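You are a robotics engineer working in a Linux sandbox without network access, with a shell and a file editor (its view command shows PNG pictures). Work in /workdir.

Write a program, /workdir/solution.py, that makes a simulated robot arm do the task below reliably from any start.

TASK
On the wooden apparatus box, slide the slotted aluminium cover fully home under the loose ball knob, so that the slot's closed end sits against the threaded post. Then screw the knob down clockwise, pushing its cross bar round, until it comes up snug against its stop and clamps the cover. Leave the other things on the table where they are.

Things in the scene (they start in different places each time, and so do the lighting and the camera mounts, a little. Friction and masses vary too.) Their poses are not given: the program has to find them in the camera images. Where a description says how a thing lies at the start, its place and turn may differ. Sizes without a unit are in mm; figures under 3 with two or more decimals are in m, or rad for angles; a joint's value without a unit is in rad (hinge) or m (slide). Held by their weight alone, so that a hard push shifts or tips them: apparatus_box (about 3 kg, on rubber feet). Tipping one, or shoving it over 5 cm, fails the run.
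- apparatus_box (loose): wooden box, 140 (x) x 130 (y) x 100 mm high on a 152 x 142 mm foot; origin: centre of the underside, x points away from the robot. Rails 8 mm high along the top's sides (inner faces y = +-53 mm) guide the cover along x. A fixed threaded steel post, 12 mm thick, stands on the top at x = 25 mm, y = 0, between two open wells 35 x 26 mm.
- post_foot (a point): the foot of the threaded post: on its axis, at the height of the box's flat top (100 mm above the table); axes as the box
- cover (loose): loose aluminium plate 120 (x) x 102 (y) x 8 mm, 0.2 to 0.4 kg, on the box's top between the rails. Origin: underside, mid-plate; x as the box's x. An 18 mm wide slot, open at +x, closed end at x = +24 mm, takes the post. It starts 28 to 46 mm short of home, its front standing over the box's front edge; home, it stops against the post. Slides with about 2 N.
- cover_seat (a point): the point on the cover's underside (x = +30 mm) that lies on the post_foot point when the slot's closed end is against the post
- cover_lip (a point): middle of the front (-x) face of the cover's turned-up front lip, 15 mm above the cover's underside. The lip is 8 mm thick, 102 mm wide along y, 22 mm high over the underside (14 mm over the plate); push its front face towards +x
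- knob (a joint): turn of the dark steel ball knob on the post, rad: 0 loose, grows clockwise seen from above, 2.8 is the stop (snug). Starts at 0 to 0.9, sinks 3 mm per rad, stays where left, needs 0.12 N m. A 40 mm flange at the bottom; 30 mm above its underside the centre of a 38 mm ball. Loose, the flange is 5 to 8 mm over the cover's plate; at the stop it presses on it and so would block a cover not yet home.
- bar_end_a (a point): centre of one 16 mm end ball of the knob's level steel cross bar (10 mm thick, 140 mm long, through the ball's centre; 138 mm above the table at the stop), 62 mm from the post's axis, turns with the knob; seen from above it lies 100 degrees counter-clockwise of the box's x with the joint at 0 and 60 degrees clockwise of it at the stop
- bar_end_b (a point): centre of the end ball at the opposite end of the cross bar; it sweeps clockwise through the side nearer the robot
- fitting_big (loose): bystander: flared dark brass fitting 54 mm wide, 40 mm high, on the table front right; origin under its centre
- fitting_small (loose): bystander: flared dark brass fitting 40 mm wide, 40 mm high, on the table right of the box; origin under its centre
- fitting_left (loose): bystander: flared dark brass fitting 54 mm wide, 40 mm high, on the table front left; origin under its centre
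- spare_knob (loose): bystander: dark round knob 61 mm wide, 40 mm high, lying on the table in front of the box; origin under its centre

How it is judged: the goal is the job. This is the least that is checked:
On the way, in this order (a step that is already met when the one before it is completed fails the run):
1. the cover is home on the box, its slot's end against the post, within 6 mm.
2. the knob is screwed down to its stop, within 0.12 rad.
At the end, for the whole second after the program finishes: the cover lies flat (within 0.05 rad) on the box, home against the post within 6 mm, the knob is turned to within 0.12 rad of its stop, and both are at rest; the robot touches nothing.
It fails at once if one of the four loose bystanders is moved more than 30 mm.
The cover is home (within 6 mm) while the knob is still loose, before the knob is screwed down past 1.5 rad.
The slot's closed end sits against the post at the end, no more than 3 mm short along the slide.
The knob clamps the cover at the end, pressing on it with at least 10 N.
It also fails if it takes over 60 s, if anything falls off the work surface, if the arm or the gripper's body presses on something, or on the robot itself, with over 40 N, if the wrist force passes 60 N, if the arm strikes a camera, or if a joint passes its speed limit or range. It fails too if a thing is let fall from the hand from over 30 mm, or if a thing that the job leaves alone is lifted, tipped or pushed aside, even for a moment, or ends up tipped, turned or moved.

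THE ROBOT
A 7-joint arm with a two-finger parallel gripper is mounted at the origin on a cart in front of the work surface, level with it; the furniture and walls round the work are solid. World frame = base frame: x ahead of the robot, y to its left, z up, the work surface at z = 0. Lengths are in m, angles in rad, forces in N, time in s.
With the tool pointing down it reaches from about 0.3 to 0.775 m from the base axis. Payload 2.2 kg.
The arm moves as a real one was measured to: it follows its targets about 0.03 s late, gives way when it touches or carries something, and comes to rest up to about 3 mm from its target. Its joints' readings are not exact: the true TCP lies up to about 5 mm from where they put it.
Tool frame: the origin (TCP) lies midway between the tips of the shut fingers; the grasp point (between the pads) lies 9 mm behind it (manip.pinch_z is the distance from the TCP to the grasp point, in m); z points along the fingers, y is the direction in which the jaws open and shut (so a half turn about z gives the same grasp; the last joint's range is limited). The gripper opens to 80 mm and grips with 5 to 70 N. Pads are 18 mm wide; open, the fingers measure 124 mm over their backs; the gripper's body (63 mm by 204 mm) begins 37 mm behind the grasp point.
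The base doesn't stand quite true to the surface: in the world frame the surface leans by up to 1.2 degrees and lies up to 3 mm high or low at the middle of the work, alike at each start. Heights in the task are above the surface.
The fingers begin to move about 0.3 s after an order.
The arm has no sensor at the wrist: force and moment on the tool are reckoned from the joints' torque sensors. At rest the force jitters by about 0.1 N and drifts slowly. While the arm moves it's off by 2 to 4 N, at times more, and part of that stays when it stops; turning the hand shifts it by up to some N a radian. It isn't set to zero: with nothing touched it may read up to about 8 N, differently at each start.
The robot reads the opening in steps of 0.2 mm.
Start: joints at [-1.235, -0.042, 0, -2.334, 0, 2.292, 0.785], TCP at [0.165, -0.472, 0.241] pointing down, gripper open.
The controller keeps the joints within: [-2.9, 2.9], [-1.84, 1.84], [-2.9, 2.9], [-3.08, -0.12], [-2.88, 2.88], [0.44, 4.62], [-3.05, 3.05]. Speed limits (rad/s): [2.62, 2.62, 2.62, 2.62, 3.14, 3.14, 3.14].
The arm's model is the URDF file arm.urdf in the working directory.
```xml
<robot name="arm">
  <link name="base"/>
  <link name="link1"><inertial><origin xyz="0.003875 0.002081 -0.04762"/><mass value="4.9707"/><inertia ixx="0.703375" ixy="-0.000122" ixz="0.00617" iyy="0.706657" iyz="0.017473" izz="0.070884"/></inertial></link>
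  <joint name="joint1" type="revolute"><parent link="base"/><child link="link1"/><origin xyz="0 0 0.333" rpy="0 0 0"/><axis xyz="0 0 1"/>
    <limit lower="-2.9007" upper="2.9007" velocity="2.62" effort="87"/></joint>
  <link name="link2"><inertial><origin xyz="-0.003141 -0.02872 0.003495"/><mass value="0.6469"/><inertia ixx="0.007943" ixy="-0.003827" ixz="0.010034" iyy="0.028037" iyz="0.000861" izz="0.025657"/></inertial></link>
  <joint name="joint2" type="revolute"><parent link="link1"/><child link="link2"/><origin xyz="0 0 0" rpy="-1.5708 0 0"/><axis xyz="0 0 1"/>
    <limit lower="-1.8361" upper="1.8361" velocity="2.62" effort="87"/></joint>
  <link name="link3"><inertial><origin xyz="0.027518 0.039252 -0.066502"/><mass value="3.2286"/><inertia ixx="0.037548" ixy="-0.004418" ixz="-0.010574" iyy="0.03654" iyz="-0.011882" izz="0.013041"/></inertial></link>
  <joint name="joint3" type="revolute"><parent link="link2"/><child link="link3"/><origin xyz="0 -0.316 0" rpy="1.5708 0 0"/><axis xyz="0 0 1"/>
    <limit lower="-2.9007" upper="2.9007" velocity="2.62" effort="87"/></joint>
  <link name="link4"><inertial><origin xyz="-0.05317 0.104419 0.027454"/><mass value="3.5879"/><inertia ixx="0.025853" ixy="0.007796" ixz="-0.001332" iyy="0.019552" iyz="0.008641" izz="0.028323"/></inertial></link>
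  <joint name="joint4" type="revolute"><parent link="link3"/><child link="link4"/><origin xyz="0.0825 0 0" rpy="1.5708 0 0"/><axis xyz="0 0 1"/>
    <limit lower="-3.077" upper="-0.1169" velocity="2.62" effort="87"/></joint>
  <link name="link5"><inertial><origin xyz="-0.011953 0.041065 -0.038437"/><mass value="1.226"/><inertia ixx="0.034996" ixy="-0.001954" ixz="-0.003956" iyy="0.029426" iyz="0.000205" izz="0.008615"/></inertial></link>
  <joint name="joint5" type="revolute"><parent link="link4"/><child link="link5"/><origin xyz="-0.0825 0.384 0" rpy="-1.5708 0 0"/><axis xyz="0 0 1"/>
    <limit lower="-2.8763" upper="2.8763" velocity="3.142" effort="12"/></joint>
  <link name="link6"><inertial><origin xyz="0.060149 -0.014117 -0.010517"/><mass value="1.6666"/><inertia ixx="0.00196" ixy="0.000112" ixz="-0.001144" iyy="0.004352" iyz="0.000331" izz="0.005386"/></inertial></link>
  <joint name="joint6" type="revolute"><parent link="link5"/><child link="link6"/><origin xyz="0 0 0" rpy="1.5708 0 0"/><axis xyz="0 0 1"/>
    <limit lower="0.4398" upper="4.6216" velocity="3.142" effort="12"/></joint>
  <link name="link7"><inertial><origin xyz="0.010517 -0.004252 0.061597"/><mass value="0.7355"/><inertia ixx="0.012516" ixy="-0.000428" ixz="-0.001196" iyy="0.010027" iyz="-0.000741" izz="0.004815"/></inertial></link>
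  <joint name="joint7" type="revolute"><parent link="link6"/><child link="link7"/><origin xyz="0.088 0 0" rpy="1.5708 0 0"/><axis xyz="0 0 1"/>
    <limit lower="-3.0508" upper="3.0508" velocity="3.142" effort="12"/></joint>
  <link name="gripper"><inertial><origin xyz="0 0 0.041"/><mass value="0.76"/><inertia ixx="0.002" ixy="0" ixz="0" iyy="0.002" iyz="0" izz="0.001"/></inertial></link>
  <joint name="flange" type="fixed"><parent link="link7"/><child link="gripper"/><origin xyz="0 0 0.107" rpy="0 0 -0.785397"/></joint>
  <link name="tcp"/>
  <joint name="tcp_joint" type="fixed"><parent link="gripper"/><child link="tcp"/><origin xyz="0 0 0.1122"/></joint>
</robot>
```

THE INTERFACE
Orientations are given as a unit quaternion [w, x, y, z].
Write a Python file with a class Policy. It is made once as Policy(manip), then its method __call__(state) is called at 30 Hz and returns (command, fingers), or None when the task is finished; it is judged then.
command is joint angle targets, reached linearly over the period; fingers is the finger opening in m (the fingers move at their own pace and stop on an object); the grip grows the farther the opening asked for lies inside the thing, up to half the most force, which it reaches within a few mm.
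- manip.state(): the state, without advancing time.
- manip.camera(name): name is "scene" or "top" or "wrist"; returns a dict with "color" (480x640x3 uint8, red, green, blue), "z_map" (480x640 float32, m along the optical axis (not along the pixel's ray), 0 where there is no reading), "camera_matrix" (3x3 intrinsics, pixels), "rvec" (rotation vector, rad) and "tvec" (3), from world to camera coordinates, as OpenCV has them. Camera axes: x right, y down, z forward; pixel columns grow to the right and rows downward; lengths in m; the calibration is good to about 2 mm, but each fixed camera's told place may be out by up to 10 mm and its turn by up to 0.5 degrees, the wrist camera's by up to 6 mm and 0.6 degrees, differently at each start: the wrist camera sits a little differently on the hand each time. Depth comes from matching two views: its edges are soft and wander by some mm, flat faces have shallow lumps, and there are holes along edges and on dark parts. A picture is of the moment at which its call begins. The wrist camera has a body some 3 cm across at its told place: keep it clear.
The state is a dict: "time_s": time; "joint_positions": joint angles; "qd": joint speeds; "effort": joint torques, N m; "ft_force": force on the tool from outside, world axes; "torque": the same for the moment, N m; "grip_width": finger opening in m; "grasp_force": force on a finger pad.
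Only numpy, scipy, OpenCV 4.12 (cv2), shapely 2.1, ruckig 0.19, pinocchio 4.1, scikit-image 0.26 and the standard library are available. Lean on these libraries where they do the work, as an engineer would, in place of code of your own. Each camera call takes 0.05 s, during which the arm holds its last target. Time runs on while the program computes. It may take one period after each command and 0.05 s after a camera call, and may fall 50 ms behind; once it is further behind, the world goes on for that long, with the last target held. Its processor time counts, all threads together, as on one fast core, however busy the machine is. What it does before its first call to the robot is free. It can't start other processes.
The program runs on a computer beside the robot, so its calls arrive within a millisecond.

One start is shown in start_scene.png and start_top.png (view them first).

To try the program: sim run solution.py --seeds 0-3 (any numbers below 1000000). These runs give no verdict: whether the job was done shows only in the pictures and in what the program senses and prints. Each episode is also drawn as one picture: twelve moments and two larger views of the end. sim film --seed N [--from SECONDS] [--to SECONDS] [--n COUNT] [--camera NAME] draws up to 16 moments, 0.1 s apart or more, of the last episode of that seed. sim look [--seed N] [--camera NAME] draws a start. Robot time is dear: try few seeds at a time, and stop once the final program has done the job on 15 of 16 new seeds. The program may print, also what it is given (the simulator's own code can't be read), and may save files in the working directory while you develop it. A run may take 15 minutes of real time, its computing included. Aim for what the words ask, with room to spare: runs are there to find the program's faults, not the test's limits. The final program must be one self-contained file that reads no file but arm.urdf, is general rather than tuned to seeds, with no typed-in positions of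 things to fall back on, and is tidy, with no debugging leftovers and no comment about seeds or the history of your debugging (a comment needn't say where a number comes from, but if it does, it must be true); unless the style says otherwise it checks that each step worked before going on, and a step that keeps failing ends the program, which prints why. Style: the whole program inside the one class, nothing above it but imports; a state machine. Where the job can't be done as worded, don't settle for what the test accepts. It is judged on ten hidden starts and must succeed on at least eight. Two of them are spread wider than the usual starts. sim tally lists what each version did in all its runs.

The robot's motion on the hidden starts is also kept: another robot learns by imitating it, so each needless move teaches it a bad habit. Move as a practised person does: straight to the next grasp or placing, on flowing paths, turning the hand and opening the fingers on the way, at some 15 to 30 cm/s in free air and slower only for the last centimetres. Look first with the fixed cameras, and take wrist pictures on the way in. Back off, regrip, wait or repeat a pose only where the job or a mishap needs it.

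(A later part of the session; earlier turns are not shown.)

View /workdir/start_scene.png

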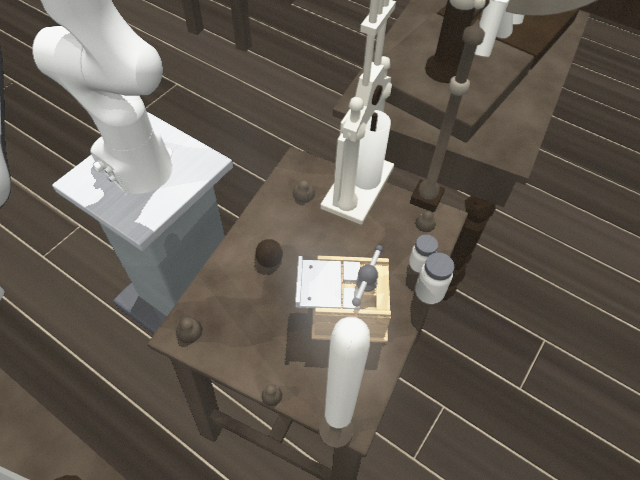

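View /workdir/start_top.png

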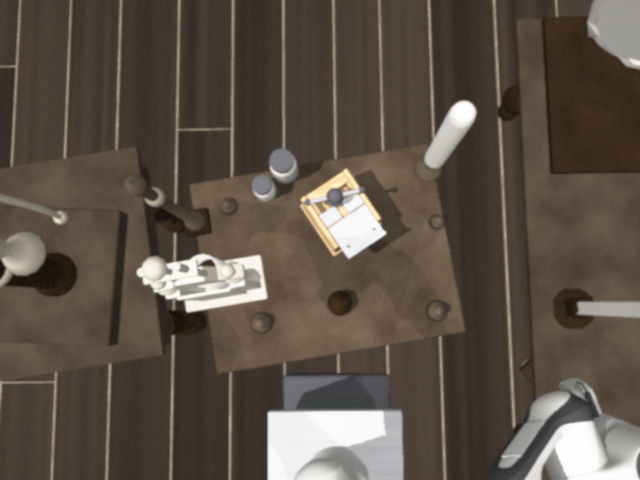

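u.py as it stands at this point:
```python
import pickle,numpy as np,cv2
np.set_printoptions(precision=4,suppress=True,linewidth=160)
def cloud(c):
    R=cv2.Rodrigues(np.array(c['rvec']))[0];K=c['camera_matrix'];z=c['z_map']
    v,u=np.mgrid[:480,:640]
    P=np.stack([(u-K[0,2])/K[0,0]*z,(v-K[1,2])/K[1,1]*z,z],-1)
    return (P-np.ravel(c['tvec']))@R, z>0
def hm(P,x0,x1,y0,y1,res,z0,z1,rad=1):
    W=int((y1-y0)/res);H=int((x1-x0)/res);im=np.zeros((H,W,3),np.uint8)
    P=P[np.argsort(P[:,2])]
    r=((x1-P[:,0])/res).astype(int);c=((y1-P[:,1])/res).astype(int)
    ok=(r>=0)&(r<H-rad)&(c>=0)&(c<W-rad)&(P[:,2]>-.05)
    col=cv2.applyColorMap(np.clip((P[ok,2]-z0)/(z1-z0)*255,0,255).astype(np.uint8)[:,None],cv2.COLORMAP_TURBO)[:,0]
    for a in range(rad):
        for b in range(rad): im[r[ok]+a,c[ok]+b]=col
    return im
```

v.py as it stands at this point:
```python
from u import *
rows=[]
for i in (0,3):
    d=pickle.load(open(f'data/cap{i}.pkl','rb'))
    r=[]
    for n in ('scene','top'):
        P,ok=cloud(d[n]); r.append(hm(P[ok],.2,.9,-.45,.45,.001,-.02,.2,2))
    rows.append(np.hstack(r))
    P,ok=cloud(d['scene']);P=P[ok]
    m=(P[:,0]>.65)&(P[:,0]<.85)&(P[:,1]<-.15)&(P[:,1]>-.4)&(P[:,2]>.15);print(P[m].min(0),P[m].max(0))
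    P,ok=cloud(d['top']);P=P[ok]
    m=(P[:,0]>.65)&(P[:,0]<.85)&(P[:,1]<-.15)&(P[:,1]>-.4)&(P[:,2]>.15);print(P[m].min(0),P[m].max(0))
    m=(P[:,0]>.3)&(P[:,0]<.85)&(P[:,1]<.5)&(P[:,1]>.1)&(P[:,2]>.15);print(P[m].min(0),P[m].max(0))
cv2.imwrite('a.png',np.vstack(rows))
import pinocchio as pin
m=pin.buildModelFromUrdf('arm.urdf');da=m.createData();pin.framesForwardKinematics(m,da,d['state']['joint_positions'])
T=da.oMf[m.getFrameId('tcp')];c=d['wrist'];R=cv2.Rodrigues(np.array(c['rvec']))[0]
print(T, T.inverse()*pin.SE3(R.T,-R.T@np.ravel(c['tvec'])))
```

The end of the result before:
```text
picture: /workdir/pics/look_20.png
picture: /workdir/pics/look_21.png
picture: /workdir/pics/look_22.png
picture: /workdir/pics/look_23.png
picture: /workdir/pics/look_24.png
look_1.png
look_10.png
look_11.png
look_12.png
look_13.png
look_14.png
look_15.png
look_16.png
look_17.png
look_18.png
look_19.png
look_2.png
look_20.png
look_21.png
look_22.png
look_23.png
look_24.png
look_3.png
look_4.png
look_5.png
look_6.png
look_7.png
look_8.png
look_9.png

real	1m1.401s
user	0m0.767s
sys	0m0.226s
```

```bash
cd /workdir; python3 -c "
import cv2,numpy as np
ims=[cv2.resize(cv2.imread(f'pics/look_{i}.png')[80:340,230:490],None,fx=1.25,fy=1.25) for i in range(1,25)]
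cv2.imwrite('a.png',np.vstack([np.hstack(ims[r*6:r*6+6]) for r in range(4)]))"
```

View /workdir/a.png

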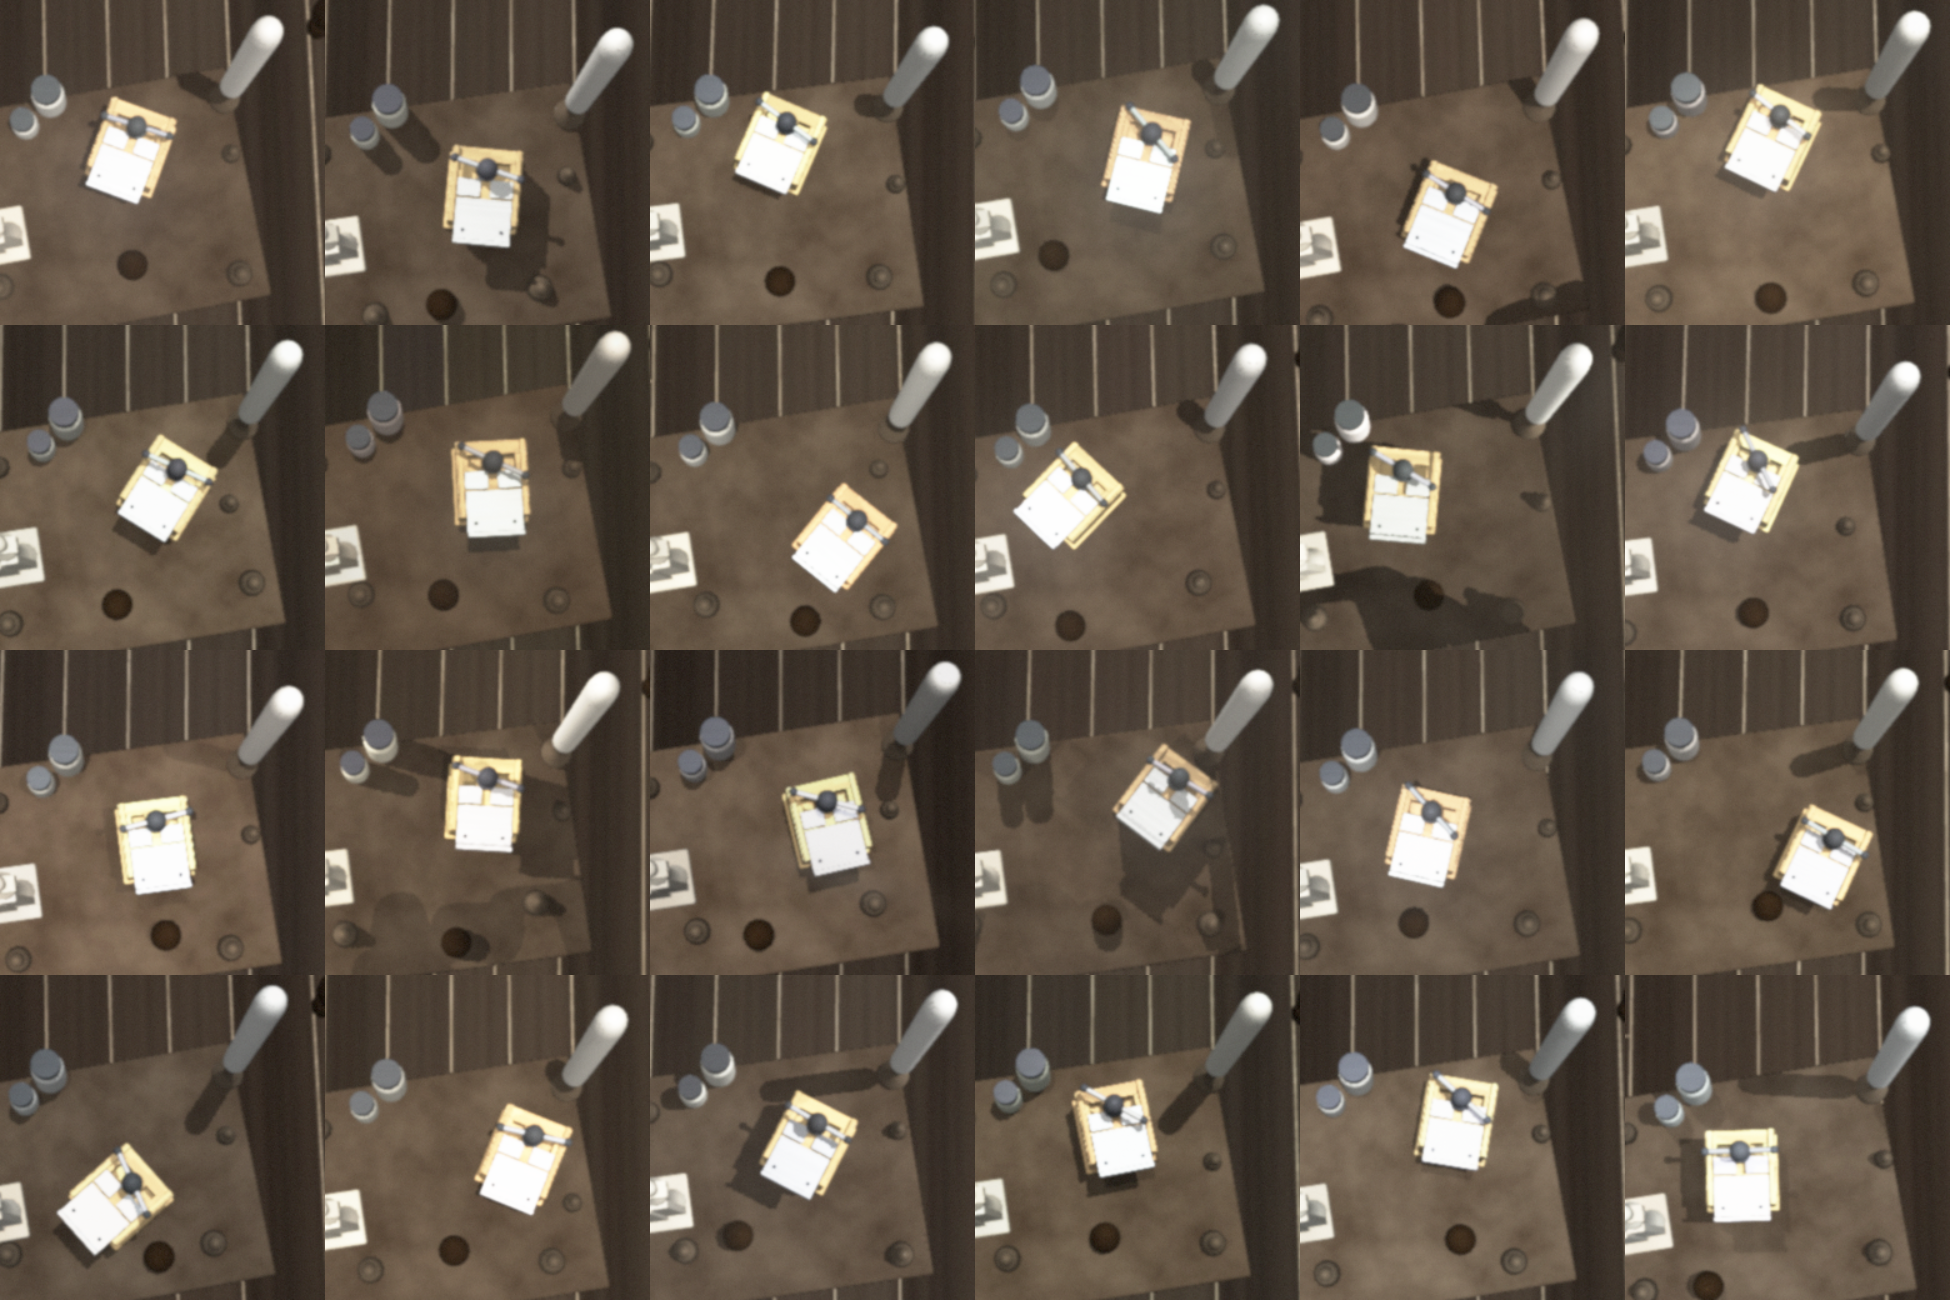

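```bash
cd /workdir; cat > v.py <<'E'
from u import *
import pinocchio as pin
m=pin.buildModelFromUrdf('arm.urdf');da=m.createData()
rows=[]
for i in (0,3,4):
    d=pickle.load(open(f'data/cap{i}.pkl','rb'));c=d['wrist']
    z=c['z_map']; print(z[z>0].min())
    col=cv2.applyColorMap(np.clip((z-.05)/.1*255,0,255).astype(np.uint8),cv2.COLORMAP_TURBO);col[z==0]=0
    rows.append(np.hstack([c['color'][300:,:,::-1],col[300:]]))
im=cv2.resize(np.vstack(rows),None,fx=1.5,fy=1.5)
t=[cv2.resize(pickle.load(open(f'data/cap{i}.pkl','rb'))['top']['color'][130:260,290:418,::-1],None,fx=5,fy=5,interpolation=cv2.INTER_CUBIC) for i in (0,3,4)]
cv2.imwrite('a.png',np.vstack([im,np.hstack(t)]))
E
python3 v.py
```

View /workdir/a.png

```text
0.07362304
0.07113064
0.05597931
```

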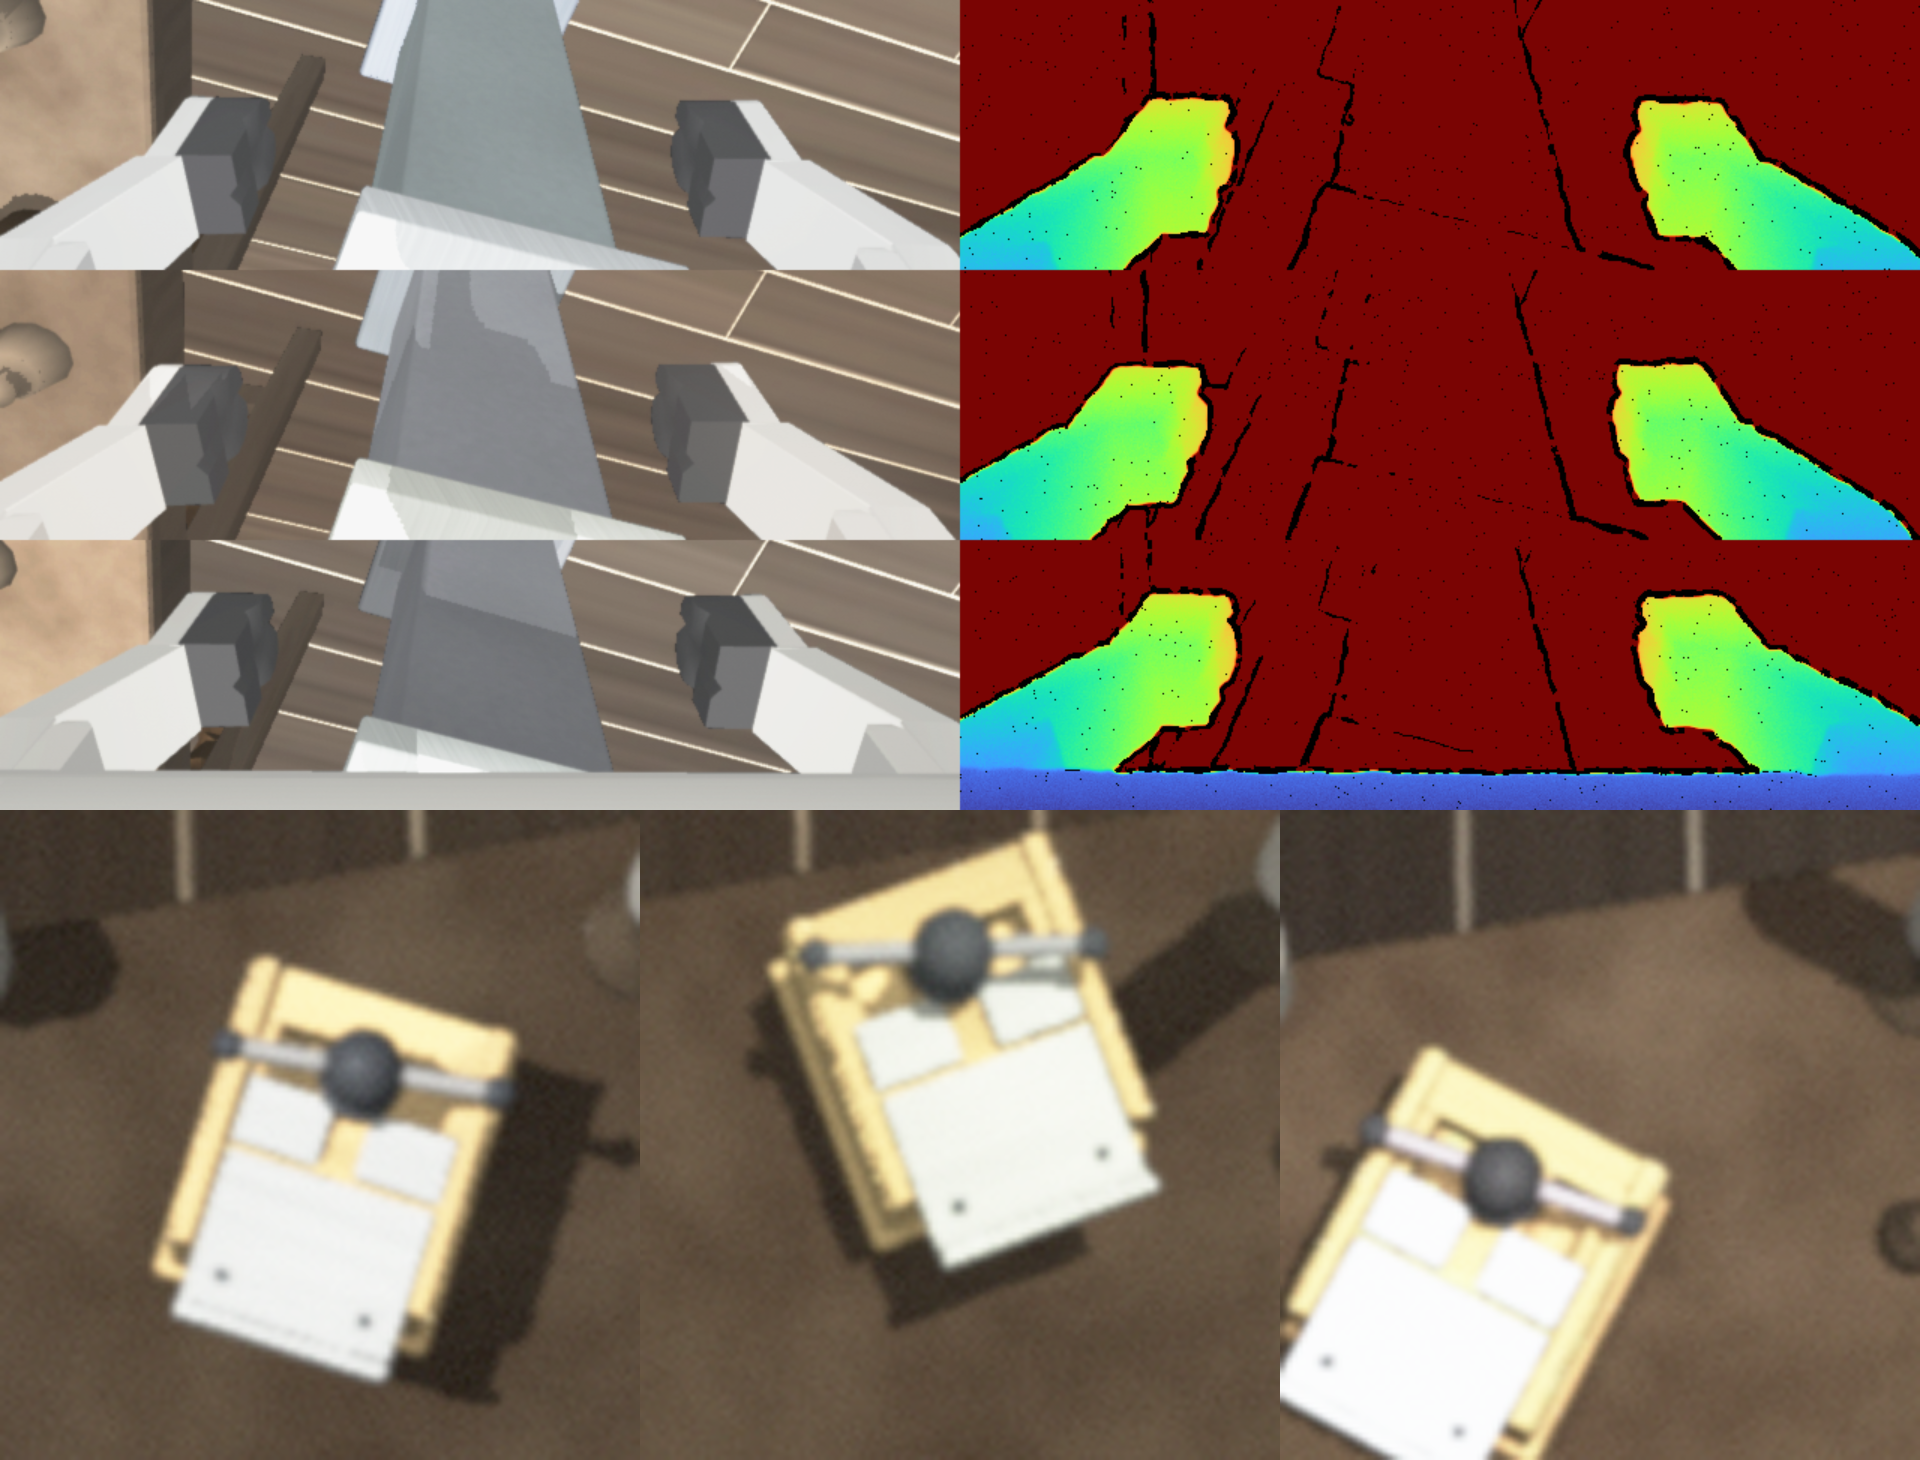

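```bash
cd /workdir; cat > solution.py <<'E'
import cv2
import numpy as np
import pinocchio as pin
from scipy.interpolate import BSpline
from scipy.ndimage import gaussian_filter1d, map_coordinates
from scipy.optimize import minimize
from scipy.spatial.transform import Rotation


class Policy:
    """Slides the cover home and screws the knob down, both with the shut fingertips.

    States: LOOK > APPROACH > DESCEND > PUSH > CROSS > TURN > LEAVE > DONE.
    A failed check leads through WITHDRAW back to LOOK, and in the end to DONE with the reason.

    Paths are laid out in the post frame: origin at the post's foot, axes as the box.
    A hand pose there is [x, y, z, yaw, lean]: the TCP, the bearing of the hand's camera side,
    and how far the hand leans over towards that side.
    """

    DT = 1 / 30
    TRIES = 3

    # The apparatus, in the post frame.
    BOX_HEIGHT = 0.100
    LIP_HOME = -0.090
    LIP_TOP = 0.022
    PLATE_TOP = 0.008
    COVER_HALF = 0.051
    BALL_RADIUS = 0.019
    BAR_RADIUS = 0.005
    BAR_END = 0.062
    BAR_HEIGHT_AT_STOP = 0.038
    BAR_BEARING_LOOSE = np.radians(-80)
    KNOB_STOP = 2.8
    THREAD = 0.003

    # The hand.
    TIP_HALF = np.array([0.009, 0.012])
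    WRIST_RANGE = 2.9
    JOINT_STEP = 0.85 * DT * np.array([2.62, 2.62, 2.62, 2.62, 3.14, 3.14, 3.14])

    # How the job is done.
    PUSH_HEIGHT = 0.011
    TURN_RADIUS = 0.046
    TIP_BELOW_BAR = 0.009
    CLEARANCE = 0.025
    FREE_SPEED = 0.30
    CREEP_SPEED = 0.02
    ACCELERATION = 0.8
    YAW_SPEED = 2.0
    STOP_FORCE = 5.5
    BUMP_FORCE = 14.0

    def __init__(self, manip):
        self.manip = manip
        self.model = pin.buildModelFromUrdf("arm.urdf")
        self.data = self.model.createData()
        self.tcp_id = self.model.getFrameId("tcp")

    # ------------------------------------------------------------------ vision

    @staticmethod
    def camera_pose(picture):
        rotation = cv2.Rodrigues(np.asarray(picture["rvec"], float))[0]
        return pin.SE3(rotation, np.ravel(picture["tvec"]).astype(float)).inverse()

    @staticmethod
    def moved(pose, points):
        return points @ pose.rotation.T + pose.translation

    @staticmethod
    def cloud(picture, step):
        """Points in the camera's frame and their colours, from every step-th pixel with a reading."""
        k = picture["camera_matrix"]
        depth = picture["z_map"][::step, ::step]
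        rows, cols = np.nonzero(depth)
        z = depth[rows, cols]
        points = np.c_[(cols * step - k[0, 2]) / k[0, 0] * z, (rows * step - k[1, 2]) / k[1, 1] * z, z]
        return points, picture["color"][rows * step, cols * step].astype(float)

    def sampler(self, picture, camera, image):
        """A function that reads `image` where points appear; `camera` is the pose in the points' frame."""
        k, to_camera = picture["camera_matrix"], camera.inverse()

        def sample(points):
            pixel = self.moved(to_camera, points) @ k.T
            where = [pixel[..., 1] / pixel[..., 2], pixel[..., 0] / pixel[..., 2]]
            return map_coordinates(image, where, order=1, mode="nearest")
        return sample

    @staticmethod
    def placed(points, x, y, yaw):
        """Model points turned by yaw and shifted by x, y; arrays of poses broadcast."""
        x, y, yaw = (np.asarray(v)[..., None] for v in (x, y, yaw))
        c, s = np.cos(yaw), np.sin(yaw)
        px, py, pz = points.T
        return np.stack(np.broadcast_arrays(x + c * px - s * py, y + s * px + c * py, pz), -1)

    @staticmethod
    def best(score, *axes):
        """The grid point with the highest score, and that score."""
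        grid = np.meshgrid(*axes, indexing="ij")
        values = score(*grid)
        return np.array([g.flat[values.argmax()] for g in grid]), values.max()

    @staticmethod
    def polished(score, guess, steps):
        simplex = np.vstack([np.zeros(len(guess)), np.eye(len(guess))])
        found = minimize(lambda u: -score(*(guess + u * steps)), simplex[0], method="Nelder-Mead",
                         options={"initial_simplex": simplex, "xatol": 0.1, "fatol": np.inf, "maxfev": 70})
        return guess + found.x * steps, -found.fun

    def top_plane(self, points):
        """A frame lying 100 mm over the table, where the box's top is."""
        x, y, z = points.T
        near = points[(x > 0.25) & (np.hypot(x, y) < 0.8) & (abs(y) < 0.35) & (abs(z) < 0.04)][::3]
        design = np.c_[near[:, :2], np.ones(len(near))]
        plane = np.array([0, 0, np.median(near[:, 2])])
        for band in (0.015, 0.008, 0.005):
            flat = abs(design @ plane - near[:, 2]) < band
            plane = np.linalg.lstsq(design[flat], near[flat, 2], rcond=None)[0]
        tilt = Rotation.from_rotvec([plane[1], -plane[0], 0]).as_matrix()
        return pin.SE3(tilt, np.array([0, 0, plane[2] + self.BOX_HEIGHT]))

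    def cover_score(self, blue, camera_ahead, reach, length):
        """How well a pose of the lip's front edge fits: the cover is bluer than the wood and the table."""
        across = np.linspace(-0.045, 0.045, 14)
        along = np.linspace(0.012, length, 7)
        front = np.c_[0 * across, across, 0 * across + (0 if camera_ahead else self.LIP_TOP)]
        side = np.c_[along, 0 * along + self.COVER_HALF, 0 * along + self.PLATE_TOP]
        edge = np.vstack([front, side, side * [1, -1, 1]])
        outward = reach * np.repeat([[-1, 0, 0], [0, 1, 0], [0, -1, 0]], [14, 7, 7], axis=0)

        def score(x, y, yaw):
            step = blue(self.placed(edge - outward, x, y, yaw)) - blue(self.placed(edge + outward, x, y, yaw))
            return step.mean(-1)
        return score

    def survey(self):
        """Finds the post frame, the cover's gap, the knob's turn and the tall things, from above."""
        picture = self.manip.camera("top")
        points, colours = self.cloud(picture, 2)
        camera = self.camera_pose(picture)
        points = self.moved(camera, points)
        plane = self.top_plane(points)
        points, camera = self.moved(plane.inverse(), points), plane.inverse() * camera
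        rgb = picture["color"].astype(np.float32)
        red, blue = (self.sampler(picture, camera, rgb[..., c]) for c in (0, 2))

        # The box is the densest patch of pale wood at the height of its top.
        reachable = (points[:, 0] > 0.25) & (np.hypot(points[:, 0], points[:, 1]) < 0.95)
        table_red = np.median(colours[reachable & (abs(points[:, 2] + self.BOX_HEIGHT) < 0.01), 0])
        wood = points[reachable & (abs(points[:, 2]) < 0.025) & (colours[:, 0] > 1.4 * table_red)
                      & (colours[:, 2] < 0.88 * colours[:, 0]), :2]
        if len(wood) < 40:
            return "no wooden box in the top picture"
        company = (np.linalg.norm(wood[::3, None] - wood, axis=2) < 0.09).sum(1)
        wood = wood[np.linalg.norm(wood - wood[::3][company.argmax()], axis=1) < 0.15]
        box = wood.mean(0)

        # The ball is a dark disc on a light ground.
        bearings = np.linspace(0, 2 * np.pi, 16, endpoint=False)
        ring, up = np.c_[np.cos(bearings), np.sin(bearings), 0 * bearings], np.array([0, 0, 1.0])
        ball_height = self.bar_height(0.5) * up

        def ball_score(x, y):
            outside, rim, core = (red(self.placed(ring * r + ball_height, x, y, 0)).mean(-1)
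                                  for r in (self.BALL_RADIUS + 0.003, self.BALL_RADIUS - 0.003, 0.008))
            return outside - 0.7 * rim - 0.3 * core
        span = np.arange(-0.06, 0.061, 0.003)
        post, _ = self.best(ball_score, box[0] + span, box[1] + span)
        post, ball_contrast = self.polished(ball_score, post, np.array([0.0015, 0.0015]))

        # The cover lies on a line through the post.
        outline = self.cover_score(blue, camera.translation[0] < post[0] - 0.12, 0.0025, 0.075)

        def slide_score(yaw, gap):
            lip = self.LIP_HOME - gap
            return outline(post[0] + lip * np.cos(yaw), post[1] + lip * np.sin(yaw), yaw)
        slide, _ = self.best(slide_score, np.arange(-1.5, 1.5, 0.03), np.arange(-0.003, 0.06, 0.003))
        (yaw, gap), cover_contrast = self.polished(slide_score, slide, np.array([0.015, 0.0015]))

        # The bar is a grey rod over yellow wood, with a dark ball at each end.
        def bar_score(turn):
            bearing = yaw + self.BAR_BEARING_LOOSE - turn
            lift = np.asarray(self.bar_height(turn))[..., None, None] * up

            def read(channel, model):
                both_ends = np.vstack([model, -model])
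                return channel(self.placed(both_ends, post[0], post[1], bearing) + lift).mean(-1)
            rod = np.outer(np.linspace(0.026, 0.048, 6), [1, 0, 0])
            beside = np.vstack([rod + [0, 0.009, 0], rod - [0, 0.009, 0]])
            end = ring[::2] * 0.004 + [self.BAR_END, 0, 0]
            greyness = read(blue, rod) - read(red, rod) - read(blue, beside) + read(red, beside)
            end_greyness = read(blue, end) - read(red, end)
            return greyness + end_greyness + 0.5 * (read(red, rod) - read(red, end))
        (turn,), bar_contrast = self.best(bar_score, np.arange(-0.17, self.KNOB_STOP + 0.17, 0.01))
        self.dbg = (ball_contrast, cover_contrast, bar_contrast, len(wood), picture)
        if min(ball_contrast, cover_contrast, bar_contrast) < 15:
            return "the knob or the cover is not clear in the top picture"

        on_plane = pin.SE3(Rotation.from_euler("z", yaw).as_matrix(), np.array([*post, 0]))
        self.frame, self.gap, self.turn = plane * on_plane, gap, turn
        points = self.moved(on_plane.inverse(), points[reachable])
        distance = np.hypot(points[:, 0], points[:, 1])
        tall = points[(points[:, 2] > 0.04) & (points[:, 2] < 0.4) & (distance < 0.32)
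                      & ((distance > 0.085) | (points[:, 2] > 0.08))]
        self.obstacles = tall[np.unique(np.round(tall / 0.012), axis=0, return_index=True)[1]]
        return None

    def bar_height(self, turn):
        return self.BAR_HEIGHT_AT_STOP + self.THREAD * (self.KNOB_STOP - turn)
E
cat > t1.py <<'E'
from u import *
import time,glob,sys
from solution import Policy
class M:
    def camera(s,n): return s.d[n]
def draw(p,pic,frame,gap,turn,S=4,half=60):
    cam=p.camera_pose(pic);K=pic['camera_matrix']
    def px(P):
        q=p.moved(cam.inverse()*frame,np.array(P,float))@K.T;return q[:,:2]/q[:,2:]
    c=px([[-.04,0,0]])[0].astype(int)-half
    im=cv2.resize(pic['color'][c[1]:c[1]+2*half,c[0]:c[0]+2*half,::-1],None,fx=S,fy=S,interpolation=cv2.INTER_CUBIC)
    def ln(P,col): cv2.polylines(im,[np.round(((px(P)-c+.5)*S-.5)*16).astype(np.int32)],False,col,1,cv2.LINE_AA,4)
    l=-.09-gap
    ln([[l+.12,.051,.008],[l,.051,.008],[l,.051,0],[l,-.051,0],[l,-.051,.008],[l+.12,-.051,.008]],(0,0,255))
    ln([[-.095,.065,.008],[.045,.065,.008],[.045,-.065,.008],[-.095,-.065,.008]],(255,0,0))
    a=np.linspace(0,6.3,30);h=p.bar_height(turn);b=p.BAR_BEARING_LOOSE-turn
    for r,o in((.019,0),(.008,.062),(.008,-.062)): ln(np.c_[r*np.cos(a)+o*np.cos(b),r*np.sin(a)+o*np.sin(b),a*0+h],(0,255,0))
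    return im
if __name__=='__main__':
  ims=[]
  for f in sorted(glob.glob(sys.argv[1])):
    m=M();m.d=pickle.load(open(f,'rb'));p=Policy(m);t=time.process_time();r=p.survey();t=time.process_time()-t
    print(f,r,round(t,3),p.frame.translation,np.degrees(np.arctan2(p.frame.rotation[1,0],p.frame.rotation[0,0])).round(1),p.frame.rotation[:,2],round(p.gap,4),round(p.turn,2),np.round(p.dbg[:4]),len(p.obstacles))
    ims.append(draw(p,m.d['top'],p.frame,p.gap,p.turn))
  while len(ims)%4: ims.append(ims[0]*0)
  cv2.imwrite('a.png',np.vstack([np.hstack(ims[i:i+4]) for i in range(0,len(ims),4)]))
E
OMP_NUM_THREADS=1 python3 t1.py 'data/cap*.pkl'
```

View /workdir/a.png

```text
data/cap0.pkl None 0.044 [ 0.6488 -0.081   0.1058] -19.1 [-0.0145  0.0126  0.9998] 0.037 0.06 [ 93. 101.  83. 301.] 147
data/cap1.pkl None 0.04 [ 0.6195 -0.1394  0.1084] -4.1 [-0.0115  0.0187  0.9998] 0.0408 0.56 [100. 116.  68. 277.] 142
data/cap2.pkl None 0.04 [ 0.6329 -0.0392  0.1026] -32.4 [-0.0093  0.0127  0.9999] 0.0285 0.47 [106. 104.  86. 271.] 232
data/cap3.pkl None 0.036 [ 0.6793 -0.0573  0.0953] 20.0 [-0.0099  0.0101  0.9999] 0.0372 0.51 [ 83. 103.  67. 335.] 127
data/cap4.pkl None 0.037 [ 0.604 -0.019  0.095] -29.3 [-0.0123  0.013   0.9998] 0.0424 0.03 [104. 114.  91. 283.] 335
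data/cap5.pkl None 0.036 [ 0.5789 -0.0811  0.0857] 18.9 [-0.0074  0.015   0.9999] 0.0331 0.89 [110. 108.  67. 281.] 197
```

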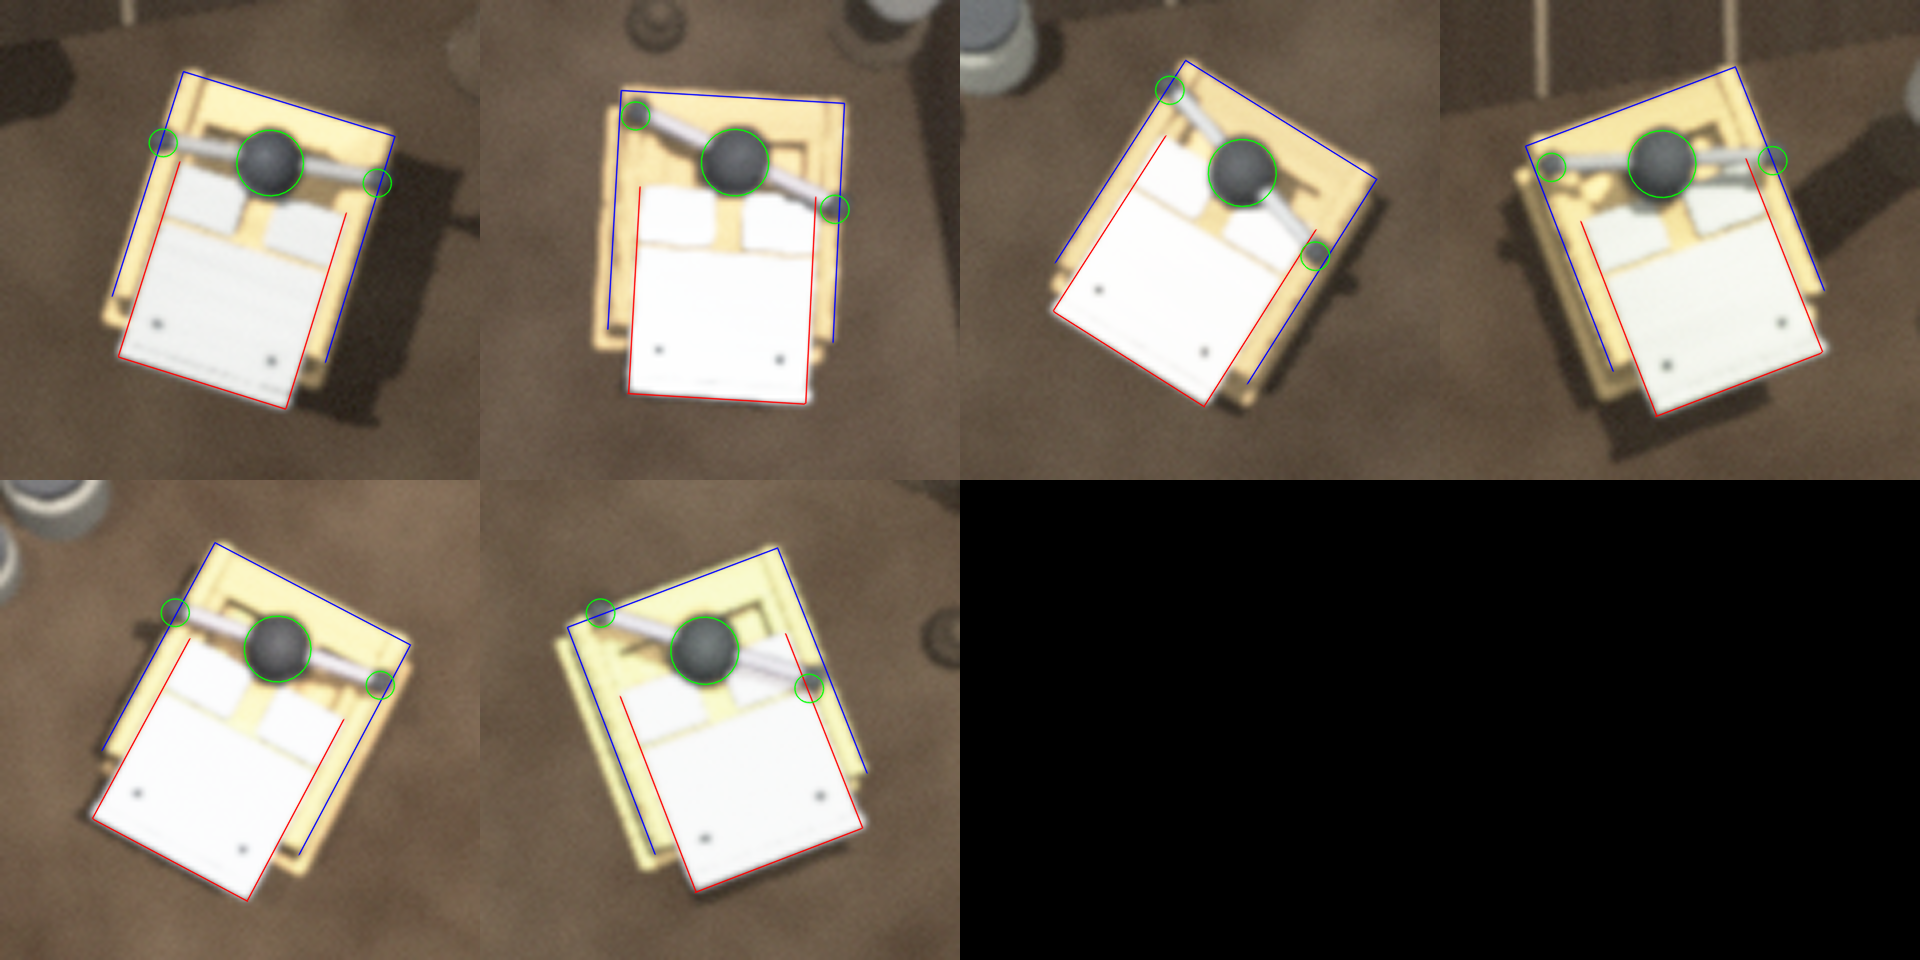

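```bash
cd /workdir; python3 - <<'E'
s=open('solution.py').read()
s=s.replace('''        self.tcp_id = self.model.getFrameId("tcp")
''','''        self.tcp_id = self.model.getFrameId("tcp")
        self.state = self.look
        self.tries = 0
        self.q = None

    def __call__(self, sensed):
        if self.q is None:
            self.q = np.array(sensed["joint_positions"], float)
            self.lookout = self.tcp(self.q)
        self.sensed = sensed
        self.state = self.state()
        return None if self.state is None else (self.q.copy(), 0.0)

    # ------------------------------------------------------------------ states
    # Each sets this period's joint targets and returns the next state.

    def look(self):
        self.tries += 1
        fault = self.survey()
        if fault:
            return self.look if self.tries < self.TRIES else self.give_up(fault)
        self.shift, self.blend = np.zeros(3), 1.0
        self.choose_hand_poses()
        self.follow(self.approach_path())
        return self.approach()

    def approach(self):
        if self.pose[2] < self.PICTURE_HEIGHT:
            return self.descend
        self.advance()
        return self.approach

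    def descend(self):
        import pickle
        pickle.dump(dict(wrist=self.manip.camera("wrist"), top=self.dbg[4], state=self.sensed, frame=self.frame.homogeneous, gap=self.gap, turn=self.turn, pose=self.pose), open("data/w%d.pkl" % (self.frame.translation[0]*1e4), "wb"))
        print(self.sensed["time_s"], self.pose, self.push_choice, self.turn_choice)
        return None

    def give_up(self, why):
        print("Stopped:", why)
        return None

    # ------------------------------------------------------------------ paths

    def tip_reach(self, yaw, direction):
        """How far the shut fingertips extend from the TCP in a level direction."""
        return self.TIP_HALF @ np.abs([np.cos(direction - yaw), np.sin(direction - yaw)])

    def contact_bearing(self, turn, yaw):
        """The TCP's bearing from the post when the fingertips touch the bar from behind."""
        bar = self.BAR_BEARING_LOOSE - turn
        return bar + np.arcsin((self.BAR_RADIUS + self.tip_reach(yaw, bar - np.pi / 2)) / self.TURN_RADIUS)

    def push_ends(self, yaw):
        """The TCP's x where it meets the lip and where the cover is home."""
        home = self.LIP_HOME - self.tip_reach(yaw, 0)
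        return home - self.gap, home

    def approach_path(self):
        """From here over and down in front of the lip, then along the rails to beyond home."""
        y, yaw = self.push_choice
        meet, home = self.push_ends(yaw)
        z, front = self.PUSH_HEIGHT, meet - 0.024
        poses = self.spline([self.pose_of(self.q), [front, y, 0.12, yaw, 0], [front, y, z + 0.03, yaw, 0],
                             [front, y, z, yaw, 0], [meet - 0.004, y, z, yaw, 0],
                             [home + self.OVERRUN, y, z, yaw, 0]])
        speed = np.interp(poses[:, 2], [z, z + 0.03, 0.09, 0.12], [self.PUSH_SPEED, 0.14, 0.2, self.FREE_SPEED])
        speed[(poses[:, 2] < z + 0.002) & (poses[:, 0] > home - self.CREEP_LENGTH)] = self.CREEP_SPEED
        return self.timed(poses, speed)

    def stroke(self, start, yaw, lean):
        """From the lip over the near half of the bar, down behind it and round to beyond the stop."""
        bar = self.BAR_BEARING_LOOSE - self.turn
        entry = self.contact_bearing(self.turn, yaw) + 0.27
        end = self.contact_bearing(self.KNOB_STOP, yaw) - self.OVERRUN / self.TURN_RADIUS
        low = self.bar_height(np.array([self.turn, self.KNOB_STOP])) - self.TIP_BELOW_BAR + self.TIP_HALF[0] * np.sin(lean)
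        over, radius = self.bar_height(self.turn) + 0.024, self.TURN_RADIUS
        bearing, reach = np.arctan2(-start[1], -start[0]) - np.pi, np.hypot(start[0], start[1])
        polar = self.spline([[bearing, reach, *start[2:]],
                             [bearing, reach + 0.010, start[2] + 0.003, start[3], 0],
                             [bearing, reach + 0.008, over, start[3], 0],
                             [bar, radius + 0.012, over, yaw, lean],
                             [entry, radius, over, yaw, lean],
                             [entry, radius, low[0], yaw, lean],
                             [entry - 0.3, radius, low[0], yaw, lean],
                             [end, radius, low[1], yaw, lean]])
        bearings = polar[:, 0]
        return np.c_[polar[:, 1] * np.cos(bearings), polar[:, 1] * np.sin(bearings), polar[:, 2:]], bearings

    def choose_hand_poses(self):
        """Picks the least turn and lean of the hand that keeps it clear of the tall things."""
        def push_cost(choice):
            y, yaw = choice
            meet, home = self.push_ends(yaw)
            poses = [[meet - 0.024, y, 0.08, yaw, 0]]
            poses += [[x, y, self.PUSH_HEIGHT, yaw, 0] for x in (meet - 0.024, meet, home)]
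            return 200 * self.crowding(np.array(poses)) + abs(yaw) + 25 * abs(y)
        self.push_choice = min(((y, yaw) for y in (0, -0.015) for yaw in np.radians([0, -10, -20])), key=push_cost)

        y, push_yaw = self.push_choice
        start = np.array([self.push_ends(push_yaw)[1], y, self.PUSH_HEIGHT, push_yaw, 0])
        # The last joint is at 45 degrees when the camera side faces straight away from the base.
        outward = np.arctan2(*(self.frame.rotation.T @ self.frame.translation)[1::-1])
        yaws = [yaw for yaw in push_yaw + np.radians(np.arange(-120, 211, 15))
                if abs(np.pi / 4 + outward - yaw) < self.WRIST_RANGE]
        options = sorted((abs(yaw - push_yaw) + 6 * lean, yaw, lean)
                         for yaw in yaws for lean in np.radians([0, 7, 14]))
        least = np.inf
        for effort, yaw, lean in options:
            if effort >= least:
                break
            cost = effort + 200 * self.crowding(self.stroke(start, yaw, lean)[0][90::10])
            if cost < least:
                least, self.turn_choice = cost, (yaw, lean)

    def crowding(self, poses):
        """By how much the hand, its camera or the wrist falls short of CLEARANCE at the worst pose."""
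        if len(self.obstacles) == 0:
            return 0.0
        x, y, z = np.moveaxis((self.obstacles - poses[:, None, :3]) @ self.hand_rotation(poses), -1, 0)

        def outside(*excess):
            return np.sqrt(sum(np.maximum(e, 0) ** 2 for e in excess)) + np.minimum(np.max(excess, axis=0), 0)
        body = outside(abs(x) - 0.032, abs(y) - 0.102, abs(z + 0.085) - 0.040)
        camera = outside(abs(x - 0.050) - 0.045, abs(y) - 0.020, abs(z + 0.093) - 0.020)
        wrist = outside(np.hypot(x, y) - 0.048, z + 0.112)
        return max(0.0, self.CLEARANCE - min(body.min(), camera.min(), wrist.min()))

    @staticmethod
    def spline(corners):
        """Dense poses along a smooth curve from the first corner to the last, rounding off the others."""
        spans = len(corners) - 2
        knots = np.r_[0, 0, np.arange(spans + 1), spans, spans]
        return BSpline(knots, np.array(corners, float), 2)(np.linspace(0, spans, 60 * spans + 1))

    def timed(self, poses, speed):
        """One pose per period, from rest to rest, within the speed, turning and acceleration limits."""
        steps = np.diff(poses, axis=0)
        lengths = np.linalg.norm(steps[:, :3], axis=1) + 1e-9
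        bend = np.linalg.norm(np.diff(steps[:, :3] / lengths[:, None], axis=0), axis=1) / lengths[1:]
        twist = np.linalg.norm(steps[1:, 3:], axis=1) / lengths[1:]
        limit = np.r_[0, np.min([np.broadcast_to(speed, len(poses))[1:-1], np.sqrt(self.ACCELERATION / (bend + 1e-9)),
                                 self.YAW_SPEED / (twist + 1e-9)], axis=0), 0]
        gain = 2 * self.ACCELERATION * np.r_[0, np.cumsum(lengths)]
        speeding_up = gain + np.minimum.accumulate(limit ** 2 - gain)
        slowing_down = np.minimum.accumulate((limit ** 2 + gain)[::-1])[::-1] - gain
        v = np.sqrt(np.maximum(np.minimum(speeding_up, slowing_down), 0))
        durations = 2 * lengths / (v[1:] + v[:-1])
        times = np.r_[0, np.cumsum(durations)]
        ticks = np.arange(0, times[-1] + 3 * self.DT, self.DT)
        i = np.clip(np.searchsorted(times, ticks, side="right") - 1, 0, len(lengths) - 1)
        t = np.minimum(ticks - times[i], durations[i])
        share = (v[i] + (v[i + 1] - v[i]) * t / (2 * durations[i])) * t / lengths[i]
        return gaussian_filter1d(poses[i] + share[:, None] * steps[i], 0.8, axis=0, mode="nearest")

    # ------------------------------------------------------------------ arm

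    def tcp(self, q):
        pin.framesForwardKinematics(self.model, self.data, np.asarray(q, float))
        return self.data.oMf[self.tcp_id].copy()

    @staticmethod
    def hand_rotation(pose):
        yaw, lean = pose[..., 3], pose[..., 4]
        return Rotation.from_euler("ZYX", np.stack([yaw, lean, 0 * yaw + np.pi], -1)).as_matrix()

    def pose_of(self, q):
        hand = self.frame.inverse() * self.tcp(q)
        yaw, lean, _ = Rotation.from_matrix(hand.rotation).as_euler("ZYX")
        return np.array([*hand.translation, yaw, lean])

    def follow(self, path):
        self.path, self.tick, self.pose = path, 0, path[0]

    def advance(self):
        """Aims the joints at the path's next pose; False once the path has run out."""
        self.tick += 1
        self.pose = self.path[min(self.tick, len(self.path) - 1)]
        self.blend = min(1.0, self.blend + self.DT / 0.4)
        pending = self.shift * (1 + np.cos(np.pi * self.blend)) / 2
        goal = self.frame * pin.SE3(self.hand_rotation(self.pose), self.pose[:3] - pending)
        q, moving = self.q.copy(), [0, 1, 3, 4, 5, 6]
        for _ in range(3):
            error = pin.log6(self.tcp(q).inverse() * goal).vector
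            jacobian = pin.computeFrameJacobian(self.model, self.data, q, self.tcp_id)[:, moving]
            q[moving] += np.linalg.solve(jacobian.T @ jacobian + 1e-4 * np.eye(6), jacobian.T @ error)
        step = np.clip(q, self.model.lowerPositionLimit + 0.05, self.model.upperPositionLimit - 0.05) - self.q
        self.q += step / max(1.0, np.max(abs(step) / self.JOINT_STEP))
        return self.tick < len(self.path)
''')
s=s.replace('''    CREEP_SPEED = 0.02
''','''    PUSH_SPEED = 0.08
    TURN_SPEED = 0.10
    CREEP_SPEED = 0.02
    CREEP_LENGTH = 0.009
    OVERRUN = 0.018
    PICTURE_HEIGHT = 0.095
''')
open('solution.py','w').write(s)
E
cat > t2.py <<'E'
from t1 import *
for f in sorted(glob.glob('data/cap*.pkl')):
    m=M();m.d=pickle.load(open(f,'rb'));p=Policy(m);t=time.process_time();p(m.d['state']);t=time.process_time()-t
    qs=[p.q.copy()]
    while p.advance(): qs.append(p.q.copy())
    i=np.argmax(p.path[:,2]<.095)
    print(round(t,3),p.push_choice,np.degrees(p.turn_choice),len(qs)/30,abs(np.diff(qs,axis=0)).max(0)*30,p.path[i],i/30)
print(np.linalg.norm(np.diff(p.path[:,:3],axis=0),axis=1)*30)
E
OMP_NUM_THREADS=1 python3 t2.py
```

```text
0.044 (0, np.float64(0.0)) [0. 0.] 4.933333333333334 [0.7277 0.4109 0.     0.4652 0.0202 0.4153 0.2541] [-0.1657 -0.018   0.0942 -0.0307  0.0006] 2.066666666666667
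0.047 (0, np.float64(0.0)) [15.  0.] 4.633333333333334 [0.7005 0.3778 0.     0.4194 0.0212 0.4428 0.1714] [-0.1727 -0.0123  0.0939 -0.0392  0.0008] 1.7333333333333334
0.039 (0, np.float64(0.0)) [0. 0.] 5.066666666666666 [0.7579 0.442  0.     0.5088 0.0165 0.4078 0.4431] [-0.1519 -0.0227  0.0947 -0.0247  0.0006] 2.2666666666666666
0.041 (0, np.float64(0.0)) [-60.   0.] 4.8 [0.6669 0.4063 0.     0.3595 0.0152 0.3767 0.3339] [-0.1734 -0.0061  0.0933 -0.0448  0.0004] 1.9333333333333333
0.034 (0, np.float64(-0.17453292519943295)) [-10.   0.] 5.166666666666667 [0.8124 0.4866 0.     0.5817 0.0227 0.4505 0.5575] [-0.1671 -0.0166  0.093  -0.1895  0.0005] 2.2666666666666666
0.033 (0, np.float64(0.0)) [0. 0.] 4.433333333333334 [0.7102 0.4206 0.     0.4646 0.0221 0.4654 0.4827] [-0.1668 -0.007   0.0937 -0.0463  0.0005] 1.6666666666666667
[0.0173 0.0403 0.0667 0.0933 0.12   0.1467 0.1733 0.2    0.2267 0.2531 0.2774 0.2937 0.2992 0.2999 0.3    0.3    0.3    0.3    0.3    0.3    0.3    0.3
 0.3    0.3    0.3    0.3    0.3    0.3    0.3    0.3    0.3    0.3    0.3    0.3    0.3    0.2999 0.2992 0.2968 0.2924 0.2871 0.2815 0.2757 0.2696 0.2633
 0.2566 0.2496 0.2418 0.2314 0.2143 0.1903 0.1636 0.1365 0.1104 0.0909 0.0896 0.1082 0.1335 0.1549 0.1636 0.161  0.1548 0.1486 0.1422 0.1347 0.1265 0.1183
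 0.1106 0.1032 0.096  0.0888 0.0817 0.0778 0.0783 0.0795 0.08   0.08   0.08   0.08   0.08   0.08   0.08   0.08   0.08   0.08   0.0799 0.0788 0.072  0.0548
 0.0345 0.0231 0.0202 0.02   0.02   0.02   0.02   0.02   0.02   0.02   0.02   0.02   0.02   0.02   0.02   0.02   0.02   0.02   0.02   0.02   0.02   0.02
 0.02   0.02   0.02   0.02   0.02   0.02   0.02   0.02   0.02   0.02   0.02   0.02   0.02   0.02   0.0198 0.0186 0.0159 0.0124 0.0087 0.0051 0.0021 0.0004
 0.    ]
```

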